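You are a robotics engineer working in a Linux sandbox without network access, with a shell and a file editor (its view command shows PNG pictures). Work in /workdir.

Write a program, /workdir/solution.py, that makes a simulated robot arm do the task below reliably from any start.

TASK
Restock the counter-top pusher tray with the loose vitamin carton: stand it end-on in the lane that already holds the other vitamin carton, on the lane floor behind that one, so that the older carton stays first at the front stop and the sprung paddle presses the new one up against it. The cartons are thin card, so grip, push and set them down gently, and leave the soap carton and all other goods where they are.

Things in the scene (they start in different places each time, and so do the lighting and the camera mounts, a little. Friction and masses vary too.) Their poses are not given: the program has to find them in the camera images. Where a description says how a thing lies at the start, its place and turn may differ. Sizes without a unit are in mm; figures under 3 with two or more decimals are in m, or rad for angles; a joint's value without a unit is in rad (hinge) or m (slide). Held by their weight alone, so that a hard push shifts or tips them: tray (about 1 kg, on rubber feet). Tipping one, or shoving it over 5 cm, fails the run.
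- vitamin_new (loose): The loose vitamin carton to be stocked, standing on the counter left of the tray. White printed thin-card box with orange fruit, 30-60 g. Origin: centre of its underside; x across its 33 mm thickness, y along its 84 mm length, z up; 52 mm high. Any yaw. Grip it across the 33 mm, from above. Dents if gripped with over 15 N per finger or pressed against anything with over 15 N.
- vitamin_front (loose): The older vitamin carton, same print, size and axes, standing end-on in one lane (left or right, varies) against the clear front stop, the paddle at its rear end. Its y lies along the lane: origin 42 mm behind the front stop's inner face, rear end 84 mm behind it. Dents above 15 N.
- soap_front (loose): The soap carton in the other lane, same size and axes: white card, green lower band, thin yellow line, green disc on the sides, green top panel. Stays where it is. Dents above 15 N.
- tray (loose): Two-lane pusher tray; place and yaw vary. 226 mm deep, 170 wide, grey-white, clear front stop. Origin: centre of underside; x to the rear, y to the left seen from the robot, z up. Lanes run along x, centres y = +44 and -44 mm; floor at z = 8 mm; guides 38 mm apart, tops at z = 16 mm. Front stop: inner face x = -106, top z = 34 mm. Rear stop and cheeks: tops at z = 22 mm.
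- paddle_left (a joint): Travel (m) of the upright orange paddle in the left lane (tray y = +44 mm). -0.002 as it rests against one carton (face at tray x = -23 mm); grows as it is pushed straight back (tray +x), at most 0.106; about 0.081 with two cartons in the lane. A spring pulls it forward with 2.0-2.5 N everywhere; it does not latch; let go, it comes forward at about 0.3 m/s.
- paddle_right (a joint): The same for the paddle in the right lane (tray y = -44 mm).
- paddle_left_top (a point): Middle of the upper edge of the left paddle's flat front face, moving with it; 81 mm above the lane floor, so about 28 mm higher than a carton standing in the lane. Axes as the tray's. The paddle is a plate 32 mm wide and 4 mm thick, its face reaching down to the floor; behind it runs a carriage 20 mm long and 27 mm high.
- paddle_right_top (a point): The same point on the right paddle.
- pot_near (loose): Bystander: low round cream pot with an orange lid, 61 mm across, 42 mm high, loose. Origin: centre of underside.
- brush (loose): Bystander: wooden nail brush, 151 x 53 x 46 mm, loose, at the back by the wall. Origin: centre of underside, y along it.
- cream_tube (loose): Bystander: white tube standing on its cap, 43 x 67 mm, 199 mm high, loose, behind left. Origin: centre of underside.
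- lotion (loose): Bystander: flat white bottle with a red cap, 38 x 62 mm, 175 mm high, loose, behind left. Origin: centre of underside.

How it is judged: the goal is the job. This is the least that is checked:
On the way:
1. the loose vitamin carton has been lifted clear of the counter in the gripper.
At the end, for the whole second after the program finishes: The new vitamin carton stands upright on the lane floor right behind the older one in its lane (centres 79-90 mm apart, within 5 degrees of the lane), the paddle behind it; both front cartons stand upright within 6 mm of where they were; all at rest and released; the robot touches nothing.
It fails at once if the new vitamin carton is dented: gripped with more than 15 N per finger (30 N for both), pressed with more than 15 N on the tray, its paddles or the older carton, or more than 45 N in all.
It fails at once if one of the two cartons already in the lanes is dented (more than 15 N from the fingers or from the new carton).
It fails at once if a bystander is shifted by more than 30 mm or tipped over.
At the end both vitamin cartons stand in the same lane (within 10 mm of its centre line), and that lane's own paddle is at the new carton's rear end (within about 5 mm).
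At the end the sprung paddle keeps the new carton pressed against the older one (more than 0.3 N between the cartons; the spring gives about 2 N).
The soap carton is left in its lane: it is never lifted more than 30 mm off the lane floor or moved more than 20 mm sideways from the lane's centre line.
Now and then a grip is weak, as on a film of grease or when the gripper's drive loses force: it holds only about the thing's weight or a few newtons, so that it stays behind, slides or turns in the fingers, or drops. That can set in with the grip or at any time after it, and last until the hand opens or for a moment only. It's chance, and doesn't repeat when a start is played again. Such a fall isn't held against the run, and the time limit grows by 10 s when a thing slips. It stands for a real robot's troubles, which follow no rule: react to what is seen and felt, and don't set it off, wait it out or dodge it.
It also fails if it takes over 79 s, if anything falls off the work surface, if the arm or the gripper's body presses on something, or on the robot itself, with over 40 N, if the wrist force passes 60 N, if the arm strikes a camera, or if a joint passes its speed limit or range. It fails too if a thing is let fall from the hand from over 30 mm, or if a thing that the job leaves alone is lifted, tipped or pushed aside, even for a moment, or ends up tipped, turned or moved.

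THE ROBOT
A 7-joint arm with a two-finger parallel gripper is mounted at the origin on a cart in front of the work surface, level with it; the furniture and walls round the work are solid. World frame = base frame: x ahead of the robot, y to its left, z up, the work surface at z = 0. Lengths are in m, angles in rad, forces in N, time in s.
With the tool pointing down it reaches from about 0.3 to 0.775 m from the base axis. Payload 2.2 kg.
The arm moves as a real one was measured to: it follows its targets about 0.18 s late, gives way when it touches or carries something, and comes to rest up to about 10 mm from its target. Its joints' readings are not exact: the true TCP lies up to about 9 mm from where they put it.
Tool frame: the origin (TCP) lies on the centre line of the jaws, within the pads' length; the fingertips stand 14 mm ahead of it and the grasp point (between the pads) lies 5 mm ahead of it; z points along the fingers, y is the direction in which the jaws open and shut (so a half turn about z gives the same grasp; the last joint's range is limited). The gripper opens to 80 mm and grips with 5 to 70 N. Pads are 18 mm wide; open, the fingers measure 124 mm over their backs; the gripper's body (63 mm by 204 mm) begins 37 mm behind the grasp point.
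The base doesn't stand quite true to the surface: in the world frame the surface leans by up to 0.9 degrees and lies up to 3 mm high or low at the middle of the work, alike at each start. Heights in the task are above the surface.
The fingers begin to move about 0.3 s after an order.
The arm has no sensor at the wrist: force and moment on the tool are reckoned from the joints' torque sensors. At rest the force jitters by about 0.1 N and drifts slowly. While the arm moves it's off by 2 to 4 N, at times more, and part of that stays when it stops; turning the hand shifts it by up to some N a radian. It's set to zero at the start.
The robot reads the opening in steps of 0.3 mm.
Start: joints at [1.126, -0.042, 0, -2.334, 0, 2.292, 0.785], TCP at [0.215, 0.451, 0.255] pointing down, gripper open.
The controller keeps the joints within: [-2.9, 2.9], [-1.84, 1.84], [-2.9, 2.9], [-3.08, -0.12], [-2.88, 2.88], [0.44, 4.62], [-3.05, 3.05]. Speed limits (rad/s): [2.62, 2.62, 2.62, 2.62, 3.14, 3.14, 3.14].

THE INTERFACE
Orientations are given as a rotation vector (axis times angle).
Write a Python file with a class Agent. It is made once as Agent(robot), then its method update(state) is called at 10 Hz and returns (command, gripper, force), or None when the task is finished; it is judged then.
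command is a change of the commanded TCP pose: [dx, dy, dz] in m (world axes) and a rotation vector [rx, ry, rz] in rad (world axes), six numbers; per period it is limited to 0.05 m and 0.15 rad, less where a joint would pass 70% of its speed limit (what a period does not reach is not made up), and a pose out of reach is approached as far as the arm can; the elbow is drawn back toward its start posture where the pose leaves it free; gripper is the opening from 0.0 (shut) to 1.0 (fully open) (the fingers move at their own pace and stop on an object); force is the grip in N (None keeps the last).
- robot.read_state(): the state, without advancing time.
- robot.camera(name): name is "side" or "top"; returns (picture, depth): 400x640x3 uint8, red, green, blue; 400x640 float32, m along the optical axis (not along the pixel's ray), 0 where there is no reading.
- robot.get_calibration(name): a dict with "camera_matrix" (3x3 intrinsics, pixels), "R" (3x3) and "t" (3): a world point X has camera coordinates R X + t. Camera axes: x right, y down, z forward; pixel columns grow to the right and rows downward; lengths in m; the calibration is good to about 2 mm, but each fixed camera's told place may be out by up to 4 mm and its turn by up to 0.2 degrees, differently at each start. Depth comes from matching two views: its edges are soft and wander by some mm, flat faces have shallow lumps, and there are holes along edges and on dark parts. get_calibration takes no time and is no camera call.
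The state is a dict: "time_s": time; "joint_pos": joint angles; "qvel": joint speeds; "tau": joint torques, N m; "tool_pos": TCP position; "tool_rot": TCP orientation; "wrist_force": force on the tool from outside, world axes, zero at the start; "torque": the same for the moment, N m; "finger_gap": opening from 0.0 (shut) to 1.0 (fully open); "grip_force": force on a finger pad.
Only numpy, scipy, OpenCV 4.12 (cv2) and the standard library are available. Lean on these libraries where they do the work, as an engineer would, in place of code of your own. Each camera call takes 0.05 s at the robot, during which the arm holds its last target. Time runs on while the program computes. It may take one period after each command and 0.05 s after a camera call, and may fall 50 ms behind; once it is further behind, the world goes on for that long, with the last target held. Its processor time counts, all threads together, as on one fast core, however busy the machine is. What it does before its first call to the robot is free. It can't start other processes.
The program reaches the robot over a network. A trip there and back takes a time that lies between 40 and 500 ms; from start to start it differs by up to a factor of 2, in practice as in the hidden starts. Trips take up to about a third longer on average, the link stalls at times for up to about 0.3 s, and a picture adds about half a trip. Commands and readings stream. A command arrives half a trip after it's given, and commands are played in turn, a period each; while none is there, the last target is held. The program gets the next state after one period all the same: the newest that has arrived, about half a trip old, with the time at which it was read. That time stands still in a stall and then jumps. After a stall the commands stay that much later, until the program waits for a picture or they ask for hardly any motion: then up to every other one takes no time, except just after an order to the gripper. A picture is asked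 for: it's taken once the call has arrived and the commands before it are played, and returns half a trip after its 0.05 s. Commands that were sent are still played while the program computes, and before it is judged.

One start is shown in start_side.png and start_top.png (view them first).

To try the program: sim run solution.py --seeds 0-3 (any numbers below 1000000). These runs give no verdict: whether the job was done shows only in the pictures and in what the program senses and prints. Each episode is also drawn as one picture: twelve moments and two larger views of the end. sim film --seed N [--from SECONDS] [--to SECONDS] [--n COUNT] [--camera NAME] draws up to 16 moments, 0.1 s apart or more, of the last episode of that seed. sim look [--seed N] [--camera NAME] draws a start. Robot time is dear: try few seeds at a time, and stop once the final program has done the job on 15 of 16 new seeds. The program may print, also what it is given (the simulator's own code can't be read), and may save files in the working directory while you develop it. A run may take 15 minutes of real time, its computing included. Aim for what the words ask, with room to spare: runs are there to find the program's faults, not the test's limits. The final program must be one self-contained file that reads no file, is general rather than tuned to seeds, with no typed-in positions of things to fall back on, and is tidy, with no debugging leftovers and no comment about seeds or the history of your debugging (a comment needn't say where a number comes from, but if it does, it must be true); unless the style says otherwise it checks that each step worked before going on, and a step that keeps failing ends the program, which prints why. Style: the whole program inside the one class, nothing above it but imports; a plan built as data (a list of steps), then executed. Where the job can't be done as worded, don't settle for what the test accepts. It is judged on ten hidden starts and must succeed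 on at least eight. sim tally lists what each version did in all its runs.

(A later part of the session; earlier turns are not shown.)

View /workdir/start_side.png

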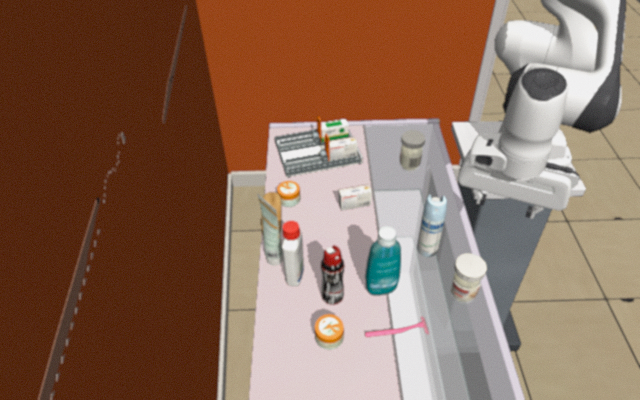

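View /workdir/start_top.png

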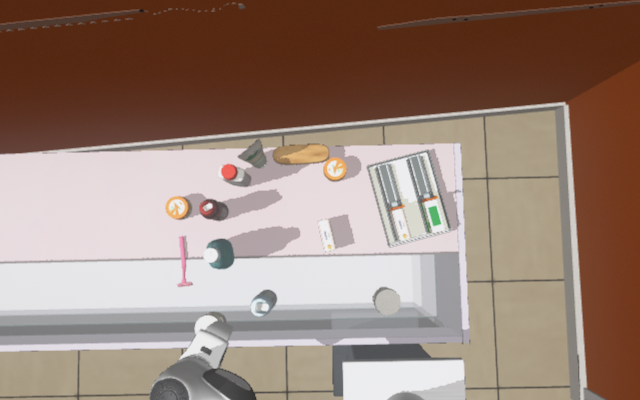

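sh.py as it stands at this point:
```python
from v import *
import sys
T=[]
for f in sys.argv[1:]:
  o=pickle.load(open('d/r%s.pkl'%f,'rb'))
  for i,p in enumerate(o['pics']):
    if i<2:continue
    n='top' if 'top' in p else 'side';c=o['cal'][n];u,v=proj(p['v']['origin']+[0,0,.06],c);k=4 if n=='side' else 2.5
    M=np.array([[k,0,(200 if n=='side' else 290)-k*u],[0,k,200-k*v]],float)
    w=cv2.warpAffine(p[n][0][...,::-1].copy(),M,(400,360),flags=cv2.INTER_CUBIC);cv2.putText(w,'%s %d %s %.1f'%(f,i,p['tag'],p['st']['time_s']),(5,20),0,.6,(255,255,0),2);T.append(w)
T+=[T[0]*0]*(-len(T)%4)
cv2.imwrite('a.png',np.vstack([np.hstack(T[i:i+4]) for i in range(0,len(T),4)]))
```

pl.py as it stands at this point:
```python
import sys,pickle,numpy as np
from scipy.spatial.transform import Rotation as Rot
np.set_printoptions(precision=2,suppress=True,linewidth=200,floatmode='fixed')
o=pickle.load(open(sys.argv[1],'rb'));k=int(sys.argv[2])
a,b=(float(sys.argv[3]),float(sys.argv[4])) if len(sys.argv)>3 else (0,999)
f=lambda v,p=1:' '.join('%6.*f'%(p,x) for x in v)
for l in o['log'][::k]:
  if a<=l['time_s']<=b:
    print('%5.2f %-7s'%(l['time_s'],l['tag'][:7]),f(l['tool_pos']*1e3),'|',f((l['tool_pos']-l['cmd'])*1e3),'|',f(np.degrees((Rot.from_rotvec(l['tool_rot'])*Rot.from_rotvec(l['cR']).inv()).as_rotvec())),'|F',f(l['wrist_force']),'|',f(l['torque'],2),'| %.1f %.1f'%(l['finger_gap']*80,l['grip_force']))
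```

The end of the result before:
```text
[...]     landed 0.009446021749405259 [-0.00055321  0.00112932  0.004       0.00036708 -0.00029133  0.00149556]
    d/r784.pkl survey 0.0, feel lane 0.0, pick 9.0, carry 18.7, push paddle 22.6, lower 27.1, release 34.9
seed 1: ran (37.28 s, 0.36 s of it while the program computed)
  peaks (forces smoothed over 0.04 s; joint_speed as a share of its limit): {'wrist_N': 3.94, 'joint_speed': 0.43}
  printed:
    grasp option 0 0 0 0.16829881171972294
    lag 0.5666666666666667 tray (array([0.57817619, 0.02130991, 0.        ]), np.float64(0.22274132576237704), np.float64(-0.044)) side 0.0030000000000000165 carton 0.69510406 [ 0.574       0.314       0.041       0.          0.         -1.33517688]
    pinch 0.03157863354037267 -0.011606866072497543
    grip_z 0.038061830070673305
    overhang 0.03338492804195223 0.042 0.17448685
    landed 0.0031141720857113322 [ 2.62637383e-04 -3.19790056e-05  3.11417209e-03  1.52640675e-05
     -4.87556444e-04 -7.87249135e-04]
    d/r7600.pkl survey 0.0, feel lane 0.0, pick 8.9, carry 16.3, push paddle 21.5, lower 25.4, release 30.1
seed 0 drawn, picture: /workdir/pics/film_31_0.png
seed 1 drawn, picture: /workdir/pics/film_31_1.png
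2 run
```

```bash
cd /workdir; cat > pl.py <<'E'
import sys,pickle,numpy as np
from scipy.spatial.transform import Rotation as Rot
o=pickle.load(open('d/r%s.pkl'%sys.argv[1],'rb'));k=int(sys.argv[2])
a,b=(float(sys.argv[3]),float(sys.argv[4])) if len(sys.argv)>3 else (0,999)
f=lambda v,p=1:' '.join('%5.*f'%(p,x) for x in v)
v=o['pics'][-1]['v'];R=Rot.from_euler('z',v['yaw']).as_matrix()
for l in o['log'][::k]:
  if a<=l['time_s']<=b:
    print('%5.1f %-6s'%(l['time_s'],l['tag'][:6]),f((l['tool_pos']-v['origin'])@R*1e3),'|',f((l['tool_pos']-l['cmd'])@R*1e3),'|',f(np.degrees((Rot.from_rotvec(l['tool_rot'])*Rot.from_rotvec(l['cR']).inv()).as_rotvec()@R)),'|F',f(l['wrist_force']@R),'| %.1f %.1f'%(l['finger_gap']*80,l['grip_force']))
E
python3 sh.py 784 7600; python3 pl.py 784 3 11 39;echo; python3 pl.py 7600 3 12 34
```

View /workdir/a.png

```text
 11.2 pick   -175.9 317.4 191.5 |  -9.8  -7.9   6.0 |   0.9  -0.0   1.9 |F   2.7  -2.7  -2.0 | 72.0 0.0
 11.5 pick   -173.1 320.8 189.5 |  -7.0  -4.5   4.0 |   0.7   0.1   1.5 |F   2.9  -3.0  -2.0 | 72.0 0.0
 11.8 pick   -170.2 320.2 188.4 |  -4.0  -5.1   2.9 |   0.4   0.1   1.0 |F   3.8  -2.4  -0.8 | 72.0 0.0
 12.1 pick   -168.1 321.6 187.1 |  -2.0  -3.7  20.9 |   0.2  -0.0   0.6 |F   4.4  -2.8  -1.1 | 72.0 0.0
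 12.4 pick   -168.6 321.1 176.4 |  -2.4  -4.2  39.1 |  -0.5   0.4   0.3 |F   3.1  -2.4   1.6 | 72.0 0.0
 12.7 pick   -168.4 321.9 145.4 |  -2.2  -3.4  37.0 |  -0.7   0.8   0.0 |F   3.8  -2.8  -0.8 | 72.0 0.0
 13.0 pick   -167.9 323.0 116.3 |  -1.8  -2.3  36.8 |  -0.6   0.8  -0.1 |F   5.3  -3.7   0.1 | 72.0 0.0
 13.3 pick   -167.4 323.9  89.1 |  -1.3  -1.4  38.5 |  -0.4   0.6  -0.2 |F   3.5  -4.5  -1.2 | 72.0 0.0
 13.6 pick   -167.0 324.5  60.0 |  -0.9  -0.8  19.0 |  -0.3   0.4  -0.2 |F   4.4  -3.6  -0.2 | 72.0 0.0
 13.9 pick   -166.4 325.1  38.0 |  -0.2  -0.2  -3.0 |  -0.2   0.3  -0.1 |F   3.1  -1.5   0.3 | 72.0 0.0
 14.2 pick   -164.8 326.7  36.9 |   1.4   1.4  -4.1 |  -0.2   0.0  -0.1 |F   2.5  -2.2   0.2 | 72.0 0.0
 14.5 pick   -164.3 327.0  37.2 |   1.9   1.7  -3.8 |  -0.2  -0.2  -0.0 |F   2.6  -3.0   0.0 | 72.0 0.0
 14.8 pick   -164.1 327.0  37.3 |   2.1   1.7  -3.7 |  -0.2  -0.3   0.0 |F   2.7  -2.9  -0.5 | 72.0 0.0
 15.1 pick   -163.9 327.0  37.3 |   2.2   1.7  -3.7 |  -0.3  -0.3   0.0 |F   2.7  -3.2  -0.2 | 72.0 0.0
 15.4 pick   -163.9 327.0  37.3 |   2.3   1.7  -3.7 |  -0.3  -0.3   0.1 |F   2.6  -3.3  -0.4 | 72.0 0.0
 15.7 pick   -163.9 327.0  37.3 |   2.3   1.7  -3.7 |  -0.3  -0.4   0.1 |F   2.8  -3.4  -0.3 | 72.0 0.0
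 16.0 pick   -163.9 326.9  37.3 |   2.3   1.6  -3.7 |  -0.3  -0.4   0.1 |F   2.6  -3.2  -0.4 | 72.0 0.0
 16.3 close  -163.8 327.0  37.4 |   2.3   1.7  -3.6 |  -0.3  -0.4   0.1 |F   2.8  -3.2  -0.1 | 72.0 0.0
 16.6 close  -163.6 327.1  37.9 |   2.5   1.8  -3.1 |  -0.3  -0.4   0.1 |F   2.8  -3.1  -0.4 | 69.4 0.0
 16.9 close  -163.6 327.2  37.8 |   2.5   1.8  -3.2 |  -0.3  -0.4   0.1 |F   3.0  -2.9  -0.8 | 55.3 0.1
 17.2 close  -163.7 327.2  37.8 |   2.4   1.9  -3.2 |  -0.3  -0.4   0.0 |F   3.1  -3.2  -0.6 | 40.8 0.0
 17.5 lift   -163.7 327.2  37.8 |   2.4   1.9  -6.2 |  -0.3  -0.4  -0.0 |F   3.0  -3.6  -0.8 | 33.6 11.6
 17.8 lift   -163.6 327.4  38.3 |   2.5   2.1 -30.2 |  -0.3  -0.5  -0.1 |F   2.6  -3.3  -2.0 | 33.6 11.6
 18.1 lift   -159.7 331.3  55.5 |   6.5   6.0 -40.5 |   0.3  -1.0  -0.2 |F   4.2  -1.5  -1.4 | 33.6 11.6
 18.4 lift   -157.0 333.7  87.6 |   9.2   8.4 -35.9 |   0.4  -1.1  -0.5 |F   3.9  -3.2  -0.9 | 33.6 11.6
 18.7 lift   -158.1 332.3 115.0 |   8.1   7.0 -26.8 |   0.1  -0.9  -0.7 |F   3.8  -1.8  -2.0 | 33.6 11.6
 19.0 carry  -160.4 329.8 140.7 |  -4.2  46.1  -1.1 |  -0.1  -0.7  -0.8 |F   4.3  -3.9  -1.6 | 33.6 11.6
 19.3 carry  -161.3 311.4 145.2 | -19.9  90.0   3.4 |  -0.7  -0.2  -0.8 |F   3.7  -0.8  -1.9 | 33.6 11.6
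 19.6 carry  -142.4 247.8 143.6 | -15.9  88.9   1.8 |  -1.4   0.5  -0.0 |F   5.0  -1.2  -0.3 | 33.6 11.6
 19.9 carry  -127.5 183.0 144.3 | -15.8  86.4   2.5 |  -1.4   0.8   0.5 |F   2.6  -2.0  -2.0 | 33.6 11.6
 20.2 carry  -113.8 119.5 144.6 | -17.0  85.2   2.7 |  -1.4   0.9   0.1 |F   4.4  -2.4  -1.0 | 33.6 11.6
 20.5 carry  -99.9  55.8 144.9 | -17.9  83.9   3.1 |  -1.3   1.0   0.1 |F   5.9  -1.9  -1.6 | 33.6 11.6
 20.8 carry  -85.8  -9.2 145.5 |  -8.8  39.7   3.6 |  -1.2   1.2  -1.0 |F   3.0  -2.4  -1.6 | 33.6 11.6
 21.5 carry  -77.7 -53.5 145.9 |  -0.7  -4.6   5.7 |  -0.9   1.0  -1.6 |F   3.4  -2.2  -0.9 | 33.6 11.6
 21.8 carry  -77.6 -53.4 145.7 |  -0.6  -4.5  18.0 |  -0.8   0.9  -1.5 |F   4.2  -1.7  -1.2 | 33.6 11.6
 22.1 carry  -80.6 -52.2 136.0 |  -3.6  -3.3  22.5 |  -0.2   0.4  -1.1 |F   3.7  -2.9  -0.1 | 33.6 11.6
 22.4 carry  -81.0 -50.9 119.9 |  -4.0  -2.0  11.0 |  -0.0   0.2  -0.7 |F   3.8  -1.8  -0.3 | 33.6 11.6
 22.7 push p -81.2 -50.3 109.9 |  -5.9  -1.4   1.0 |   0.1   0.2  -0.4 |F   4.4  -4.1  -1.7 | 33.6 11.6
 23.0 push p -80.9 -49.6 109.5 | -18.7  -0.7   0.7 |   0.2   0.1  -0.3 |F   4.6  -3.8  -1.3 | 33.6 11.6
 23.3 push p -69.6 -48.1 111.8 | -22.3   0.8   2.9 |   0.4  -0.7  -0.3 |F   2.2  -3.0  -1.7 | 33.6 11.6
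 23.6 push p -54.8 -47.8 110.0 | -22.3   1.1   1.1 |   0.4  -0.8  -0.3 |F   1.9  -3.9  -0.6 | 33.6 11.5
 23.9 push p -42.6 -47.8 109.1 | -25.0   1.1   0.3 |   0.4  -0.3  -0.4 |F   0.9  -4.0  -0.4 | 33.6 11.5
 24.2 push p -28.7 -48.0 109.1 | -26.0   0.9   0.3 |   0.5  -0.1  -0.5 |F   1.9  -3.4  -0.4 | 33.6 11.5
 24.5 push p -13.6 -48.0 108.9 | -25.7   0.9   0.1 |   0.5   0.0  -0.5 |F  -0.2  -4.5  -0.2 | 33.6 11.5
 24.8 push p   1.0 -48.1 108.9 | -21.0   0.8   0.0 |   0.6   0.1  -0.5 |F  -1.4  -3.1  -0.7 | 33.6 11.5
 25.1 push p  14.9 -48.1 108.5 |  -7.1   0.8  -0.3 |   0.4   0.1  -0.3 |F   1.0  -3.7  -1.3 | 33.6 11.5
 25.4 push p  18.5 -47.9 107.5 |  -3.5   1.0  -1.4 |   0.3   0.1  -0.0 |F   1.2  -3.4  -1.1 | 33.6 11.5
 25.7 push p  19.0 -48.0 107.6 |  -3.0   0.9  -1.2 |   0.2   0.1   0.2 |F   1.2  -3.3  -0.7 | 33.6 11.5
 26.3 push p  20.3 -48.2 107.7 |  -8.9   0.7  -1.2 |   0.1   0.1   0.4 |F   1.0  -3.6   0.3 | 33.6 11.5
 26.6 push p  24.1 -48.3 108.1 | -14.7   0.6  -0.7 |   0.1   0.1   0.4 |F   0.2  -4.3  -1.6 | 33.6 11.5
 26.9 push p  33.1 -48.4 108.2 |  -6.9   0.5  -0.6 |   0.1   0.1   0.4 |F   0.8  -4.3  -1.7 | 33.6 11.5
 27.2 lower   38.6 -48.5 107.9 |  -1.4   0.4   0.1 |   0.1   0.1   0.4 |F   1.6  -2.2  -1.4 | 33.6 11.5
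 27.5 lower   38.9 -48.6 108.0 |  -1.0   0.3   8.0 |   0.1   0.1   0.4 |F   2.0  -2.3  -1.7 | 33.6 11.5
 27.8 lower   39.1 -48.6 107.3 |  -0.9   0.3  16.1 |   0.1   0.1   0.5 |F   1.1  -2.5  -1.3 | 33.6 11.5
 28.1 lower   38.5 -49.7 100.9 |  -1.5  -0.8  18.5 |  -0.0   0.6   0.4 |F   1.5  -2.3  -0.2 | 33.6 11.5
 28.4 lower   38.3 -50.1  92.7 |  -1.7  -1.2  19.1 |  -0.1   0.9   0.4 |F   2.0  -2.9   0.2 | 33.6 11.5
 28.7 lower   38.3 -50.3  82.7 |  -1.6  -1.4  17.9 |  -0.1   0.8   0.4 |F   2.1  -1.8  -0.3 | 33.6 11.5
 29.0 lower   38.8 -50.2  74.3 |  -1.2  -1.3  12.5 |  -0.1   0.7   0.5 |F   1.4  -2.8   0.5 | 33.6 11.5
 29.3 lower   39.1 -50.0  64.3 |  -0.9  -1.1   2.5 |  -0.1   0.5   0.5 |F   1.8  -3.4   0.3 | 33.6 11.5
 29.6 lower   39.8 -49.8  58.2 |  -0.2  -0.8  -3.7 |  -0.1   0.3   0.5 |F   0.9  -3.5  -1.3 | 33.6 11.5
 29.9 lower   40.4 -49.7  58.0 |   0.4  -0.8  -3.8 |  -0.1   0.1   0.5 |F   0.8  -2.8  -0.8 | 33.6 11.5
 30.1 lower   40.7 -49.7  58.0 |   0.7  -0.8  -3.8 |  -0.0   0.0   0.5 |F   1.1  -3.0  -0.6 | 33.6 11.5
 30.5 lower   40.9 -49.7  58.1 |   0.9  -0.8  -3.8 |  -0.0  -0.0   0.5 |F   1.5  -3.0  -1.0 | 33.6 11.5
 30.8 lower   40.9 -49.6  58.1 |   0.9  -0.7  -3.8 |  -0.0  -0.0   0.4 |F   1.7  -2.8  -0.5 | 33.6 11.5
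 31.1 lower   40.9 -49.5  58.1 |   0.9  -0.6  -3.7 |   0.0  -0.0   0.2 |F   1.6  -3.3  -0.5 | 33.6 11.5
 31.4 lower   41.0 -49.4  58.1 |   1.0  -0.5  -3.7 |   0.0  -0.0   0.1 |F   2.1  -3.4  -1.1 | 33.6 11.5
 31.7 lower   41.0 -49.2  58.2 |   1.0  -0.3  -3.7 |   0.0  -0.0  -0.0 |F   2.0  -3.5  -0.8 | 33.6 11.5
 32.0 lower   41.0 -49.2  58.2 |   1.1  -0.3  -3.6 |   0.0  -0.0  -0.1 |F   2.1  -3.6  -0.8 | 33.6 11.5
 32.3 lower   41.1 -49.1  58.2 |   1.1  -0.2  -3.6 |   0.0  -0.0  -0.1 |F   1.8  -3.6  -0.8 | 33.6 11.5
 32.6 touch   41.3 -48.9  58.4 |   1.3  -0.0  -1.1 |   0.0  -0.1  -0.1 |F   2.0  -4.3  -1.1 | 33.6 11.5
 32.9 touch   41.4 -48.8  58.5 |   1.4   0.1   2.6 |   0.0  -0.1  -0.1 |F   1.3  -4.3  -0.4 | 33.6 11.5
 33.2 touch   41.4 -48.8  58.5 |   1.4   0.1   6.2 |   0.0  -0.1  -0.1 |F   1.4  -4.2  -0.2 | 33.6 11.5
 33.5 touch   41.4 -48.8  58.5 |   1.4   0.1   9.8 |   0.0  -0.1  -0.0 |F   1.4  -4.1  -0.4 | 33.6 11.5
 33.8 touch   41.2 -48.6  58.0 |   1.2   0.3  12.9 |   0.0  -0.0  -0.0 |F   2.1  -3.7   0.7 | 33.6 11.5
 34.1 touch   40.6 -47.9  55.2 |   0.7   1.0  13.8 |   0.0  -0.0   0.1 |F   1.7  -3.8   0.9 | 33.6 11.5
 34.4 touch   40.0 -47.7  51.5 |   0.0   1.2  13.6 |   0.0   0.0   0.1 |F   3.2  -4.3   0.3 | 33.6 11.5
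 34.7 touch   39.4 -47.7  47.8 |  -0.6   1.2   9.9 |   0.0   0.0   0.1 |F   2.3  -2.6   1.8 | 33.6 11.5
 35.4 releas  39.5 -47.8  47.3 |   0.1   1.1   3.8 |   0.0  -0.0   0.1 |F   1.6  -3.2   3.2 | 33.6 11.6
 35.7 releas  39.6 -47.8  47.5 |   5.1   1.1   2.8 |   0.0  -0.0   0.1 |F   1.5  -3.3   1.1 | 33.6 11.5
 36.0 releas  39.5 -47.8  47.6 |   9.9   1.1   1.5 |   0.0  -0.0   0.0 |F   2.2  -3.8   0.9 | 33.6 11.5
 36.3 releas  34.7 -47.7  47.7 |   5.7   1.2   1.4 |   0.0   0.1   0.0 |F   2.3  -2.5  -1.9 | 33.6 11.5
 36.6 releas  31.7 -47.8  48.1 |   2.7   1.1   1.8 |   0.0   0.1   0.0 |F   1.3  -2.6  -1.6 | 33.6 11.5
 36.9 releas  31.5 -47.8  48.1 |   2.5   1.1   1.9 |   0.0   0.1   0.0 |F   1.4  -2.5  -1.8 | 33.6 11.5
 37.2 end     33.7 -47.8  50.6 |   4.7   1.2   4.3 |   0.1  -0.4   0.0 |F   4.1  -4.4   0.6 | 41.4 0.0
 37.5 end     34.5 -47.7  52.2 |   5.5   1.2   5.9 |   0.1  -0.6   0.0 |F   4.7  -4.8   0.2 | 55.3 0.0
 37.8 end     34.5 -47.7  52.2 |   5.6   1.2   5.9 |   0.1  -0.6   0.0 |F   4.7  -4.9   0.3 | 59.9 0.0
 38.1 end     34.5 -47.7  52.2 |   5.5   1.2 -12.3 |   0.1  -0.6   0.0 |F   4.5  -5.1   0.1 | 59.9 0.0
 38.4 end     37.4 -47.4  60.2 |   8.4   1.5 -31.6 |   0.2  -1.2   0.1 |F   5.5  -4.4  -1.3 | 59.9 0.0
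 38.7 end     38.3 -47.1  89.0 |   9.3   1.8 -21.0 |   0.3  -1.3   0.0 |F   5.0  -2.9  -1.2 | 59.9 0.0

 12.3 pick    56.6 274.9 168.8 |  -4.0   0.2  29.8 |   0.9   0.3   0.1 |F  -3.9   4.5   2.2 | 72.0 0.0
 12.6 pick    55.4 273.5 142.6 |  -5.2  -1.2  33.1 |   0.2   1.1  -0.0 |F  -3.7   5.9   1.6 | 72.0 0.0
 12.9 pick    56.8 272.8 111.3 |  -3.7  -1.9  31.2 |  -0.2   1.0  -0.1 |F  -1.8   5.4  -0.2 | 72.0 0.0
 13.2 pick    58.4 272.5  83.0 |  -2.2  -2.3  32.2 |  -0.4   0.7  -0.1 |F  -4.7   5.4   1.5 | 72.0 0.0
 13.5 pick    59.3 272.7  54.3 |  -1.3  -2.1  13.3 |  -0.5   0.4  -0.1 |F  -2.9   6.0   1.9 | 72.0 0.0
 13.8 close   60.5 273.9  36.9 |  -0.1  -0.9  -4.1 |  -0.5   0.2  -0.0 |F  -2.2   5.3  -1.5 | 72.0 0.0
 14.1 close   62.6 274.9  38.0 |   2.0   0.1  -3.0 |  -0.3   0.0  -0.0 |F  -3.4   6.0  -0.7 | 72.0 0.0
 14.4 close   62.7 274.8  38.1 |   2.1   0.1  -2.9 |  -0.3   0.0  -0.0 |F  -3.3   5.9  -0.6 | 62.5 0.0
 14.7 close   62.7 274.9  38.0 |   2.1   0.1  -3.0 |  -0.3   0.0  -0.0 |F  -3.0   6.0  -0.6 | 47.4 0.0
 15.0 close   62.8 274.8  38.1 |   2.2   0.0  -2.9 |  -0.3   0.0  -0.0 |F  -3.1   5.9  -0.4 | 32.9 11.9
 15.3 lift    62.8 274.8  38.1 |   2.2   0.1 -21.2 |  -0.3  -0.0  -0.0 |F  -3.7   5.8  -1.3 | 32.9 11.9
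 15.6 lift    67.5 276.4  47.9 |   6.9   1.7 -39.0 |  -0.1  -0.8  -0.0 |F  -4.4   4.2  -2.1 | 32.9 11.9
 15.9 lift    71.8 278.0  78.2 |  11.2   3.2 -36.3 |   0.2  -1.0  -0.1 |F  -4.5   5.9  -2.7 | 32.9 11.9
 16.2 lift    72.9 278.3 105.9 |  12.3   3.5 -33.1 |   0.3  -0.8  -0.1 |F  -4.3   5.1  -0.8 | 32.9 11.9
 16.5 carry   71.8 278.0 132.9 |  19.2  21.6  -9.2 |   0.3  -0.5  -0.1 |F  -3.4   5.3  -1.0 | 32.9 11.9
 16.8 carry   60.8 265.6 139.5 |  32.1  64.2  -2.6 |  -0.0   0.3  -0.7 |F  -3.6   5.8   0.4 | 32.9 11.9
 17.1 carry   35.3 214.4 137.1 |  28.9  64.4  -5.0 |  -0.4   1.0  -8.1 |F  -3.3   6.8  -0.9 | 32.9 11.9
 17.4 carry   10.8 158.7 138.1 |  23.6  52.8  -4.0 |  -0.5   1.0 -21.1 |F  -3.7   4.7   0.0 | 32.9 11.9
 17.7 carry  -10.5 112.1 138.0 |  21.4  50.2  -4.0 |  -0.7   0.8 -23.4 |F  -3.5   6.0  -1.4 | 32.9 11.9
 18.0 carry  -29.8  69.1 138.0 |  21.2  51.3  -4.1 |  -0.5   0.7 -24.1 |F  -4.0   3.7   0.0 | 32.9 11.9
 18.3 carry  -50.1  23.4 138.3 |  20.1  49.6  -3.8 |  -0.3   0.5 -23.6 |F  -2.4   2.0  -0.3 | 32.9 11.9
 18.6 carry  -69.9 -21.2 138.6 |  13.1  34.4  -3.4 |  -0.2   0.4 -17.6 |F  -2.4   1.8  -0.4 | 32.9 11.9
 18.9 carry  -86.3 -57.3 139.1 |  -3.3  -1.7  -3.0 |  -0.1   0.3  -3.9 |F  -2.7  -0.7   0.0 | 32.9 11.9
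 19.5 carry  -87.2 -57.6 140.6 |  -4.2  -2.0   3.3 |  -0.1   0.1  -0.6 |F  -1.4  -0.9  -0.9 | 32.9 11.9
 19.8 carry  -88.5 -57.0 138.8 |  -5.5  -1.4  15.6 |  -0.1  -0.1  -0.6 |F  -2.4  -1.0  -0.5 | 32.9 11.9
 20.1 carry  -90.5 -55.9 127.0 |  -7.5  -0.3  16.4 |  -0.1  -0.2  -0.4 |F  -2.0   1.2  -0.3 | 32.9 11.9
 20.4 carry  -90.9 -55.4 112.2 |  -7.9   0.2   3.2 |  -0.1  -0.2  -0.3 |F  -1.3   1.1  -1.9 | 32.9 11.9
 20.7 carry  -91.3 -54.9 107.5 |  -8.3   0.7  -1.5 |  -0.0  -0.1  -0.2 |F  -2.0  -1.2   1.2 | 32.9 11.9
 21.0 carry  -91.1 -54.7 107.6 |  -8.1   0.9  -1.5 |  -0.0  -0.1  -0.1 |F  -2.0  -1.3   0.8 | 32.9 11.9
 21.3 carry  -89.8 -54.5 108.3 |  -6.8   1.2  -0.7 |  -0.1  -0.2  -0.0 |F  -1.8  -0.6   0.3 | 32.9 11.9
 21.6 push p -87.4 -54.5 109.5 |  -6.1   1.1   0.4 |  -0.1  -0.5   0.1 |F  -2.4  -0.1   0.1 | 32.9 11.9
 21.9 push p -83.5 -54.8 109.7 | -15.4   0.8   0.6 |  -0.2  -0.7   0.2 |F  -4.3   0.6  -0.2 | 32.9 11.9
 22.2 push p -67.1 -55.1 110.5 | -13.8   0.5   1.4 |  -0.3  -0.9   0.7 |F  -2.5   0.4  -0.5 | 32.9 11.9
 22.5 push p -53.6 -55.6 108.9 | -15.2   0.0  -0.1 |  -0.0  -0.4   1.1 |F  -5.4   0.7   1.2 | 32.9 11.9
 22.8 push p -41.2 -56.2 108.8 | -17.6  -0.6  -0.3 |   0.1   0.1   1.4 |F  -4.7   0.1   0.5 | 32.9 11.9
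 23.1 push p -26.5 -56.5 109.0 | -17.7  -0.9  -0.1 |   0.2   0.2   1.6 |F  -5.6   1.0   0.9 | 32.9 11.9
 23.4 push p -11.3 -56.4 109.1 | -17.4  -0.8   0.0 |   0.2   0.2   1.2 |F  -4.2   0.5   0.0 | 32.9 11.9
 23.7 push p   3.4 -56.0 108.9 | -12.6  -0.4  -0.1 |   0.2   0.1   0.9 |F  -5.4   0.4  -0.3 | 32.9 11.9
 24.0 push p  15.7 -55.5 108.3 |  -0.3   0.1  -0.8 |   0.2   0.1   0.6 |F  -4.9   1.4  -0.5 | 32.9 11.9
 24.6 push p  18.7 -55.1 107.6 |  -4.9   0.5  -1.4 |   0.2   0.1   0.3 |F  -5.7   1.3  -0.2 | 32.9 11.9
 24.9 push p  22.8 -55.1 107.8 | -12.0   0.5  -1.2 |   0.2   0.1   0.2 |F  -4.7   1.0  -1.2 | 32.9 11.9
 25.2 push p  33.1 -55.1 108.0 |  -5.5   0.5  -1.1 |   0.2   0.2   0.1 |F  -4.9   2.0   0.3 | 32.9 11.9
 25.6 lower   40.1 -55.2 107.9 |   1.5   0.4   1.8 |   0.1   0.1   0.1 |F  -4.7   0.9  -1.2 | 32.9 11.9
 25.9 lower   40.8 -55.2 107.1 |   2.2   0.4   9.8 |   0.1   0.1   0.0 |F  -3.7   1.5  -0.2 | 32.9 11.9
 26.1 lower   39.3 -55.1 100.4 |   0.7   0.5  11.9 |   0.3   0.7  -0.0 |F  -5.4   0.5  -0.7 | 32.9 11.9
 26.4 lower   38.5 -55.1  91.2 |  -0.1   0.5  11.5 |   0.3   0.8  -0.0 |F  -4.6   0.2   0.2 | 32.9 11.9
 26.8 lower   38.4 -55.3  82.5 |  -0.2   0.3  11.6 |   0.2   0.6  -0.0 |F  -5.3  -0.1   0.7 | 32.9 11.9
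 27.1 lower   38.4 -55.4  73.8 |  -0.2   0.2  10.7 |   0.2   0.4  -0.1 |F  -4.6   0.9   0.7 | 32.9 11.9
 27.4 lower   38.5 -55.4  65.5 |  -0.1   0.2   3.4 |   0.1   0.2  -0.1 |F  -4.5   0.9   0.1 | 32.9 11.9
 27.6 touch   38.6 -55.4  62.9 |   0.0   0.2   3.2 |   0.1   0.1  -0.1 |F  -5.1   1.0  -0.6 | 32.9 11.9
 27.9 touch   38.8 -55.5  62.2 |   0.2   0.1   6.1 |   0.1   0.1  -0.0 |F  -4.8   1.7  -0.3 | 32.9 11.9
 28.2 touch   38.8 -55.5  58.6 |   0.2   0.1   6.1 |   0.0  -0.0  -0.0 |F  -3.0   0.6  -0.4 | 32.9 11.9
 28.5 touch   38.8 -55.5  54.8 |   0.2   0.1   6.0 |   0.0  -0.0  -0.0 |F  -4.2  -0.3  -0.0 | 32.9 11.9
 28.9 touch   38.8 -55.6  51.3 |   0.2   0.1   6.0 |   0.0  -0.0  -0.0 |F  -4.0   0.6  -0.7 | 32.9 11.9
 29.1 touch   38.7 -55.6  47.7 |   0.1   0.1   6.0 |   0.0  -0.0  -0.0 |F  -2.2   2.0  -0.7 | 32.9 11.9
 29.4 touch   38.7 -55.6  44.1 |   0.1   0.0   6.1 |   0.0  -0.0  -0.0 |F  -4.1   1.0   0.1 | 32.9 11.9
 29.8 touch   38.8 -55.6  41.1 |   0.2  -0.0   3.1 |   0.0  -0.0  -0.1 |F  -5.1   1.0   2.6 | 32.9 11.9
 30.1 touch   38.9 -55.6  41.2 |   0.3  -0.0   3.1 |   0.0  -0.0  -0.0 |F  -4.9   0.8   1.6 | 32.9 11.9
 30.7 releas  38.9 -55.6  41.2 |   3.9  -0.0   2.1 |  -0.0  -0.0  -0.0 |F  -4.6   1.1   1.4 | 32.9 11.9
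 31.0 releas  38.9 -55.8  41.2 |   9.4  -0.2   0.6 |  -0.0  -0.0  -0.1 |F  -4.2   1.5   1.0 | 32.9 11.9
 31.3 releas  38.5 -56.5  41.0 |  10.9  -0.9  -0.0 |  -0.1  -0.3  -0.1 |F  -3.9   1.6   2.5 | 32.9 11.9
 31.6 releas  36.2 -57.3  41.0 |   8.6  -1.7  -0.1 |  -0.2  -0.3  -0.2 |F  -4.7   0.7   1.8 | 32.9 11.9
 31.9 releas  35.8 -57.4  41.0 |   8.1  -1.8  -0.1 |  -0.2  -0.3  -0.2 |F  -4.9   1.3   1.7 | 32.9 11.9
 32.2 end     36.2 -57.6  41.2 |   8.6  -2.0   0.1 |  -0.3  -0.4  -0.2 |F  -3.4   0.7  -0.4 | 37.5 0.0
 32.5 end     36.5 -57.8  41.3 |   8.9  -2.2   0.2 |  -0.3  -0.5  -0.2 |F  -3.6   0.7   0.2 | 52.6 0.0
 32.8 end     36.5 -57.8  41.3 |   8.9  -2.1   0.3 |  -0.3  -0.5  -0.2 |F  -3.8   0.8   0.1 | 59.9 0.0
 33.1 end     36.5 -57.8  41.3 |   8.9  -2.1  -9.6 |  -0.3  -0.5  -0.2 |F  -3.7   0.8   0.2 | 59.9 0.0
 33.4 end     38.1 -58.2  46.5 |  10.5  -2.6 -34.0 |  -0.4  -0.9  -0.2 |F  -3.0  -0.3  -1.0 | 59.9 0.0
 33.7 end     38.8 -58.5  73.9 |  11.2  -2.9 -32.8 |  -0.5  -1.3  -0.2 |F  -1.7   0.6  -1.3 | 59.9 0.0
 34.0 end     35.6 -57.8 104.4 |   8.0  -2.2 -28.1 |  -0.5  -1.0  -0.2 |F  -0.9  -0.8  -0.5 | 59.9 0.0
```

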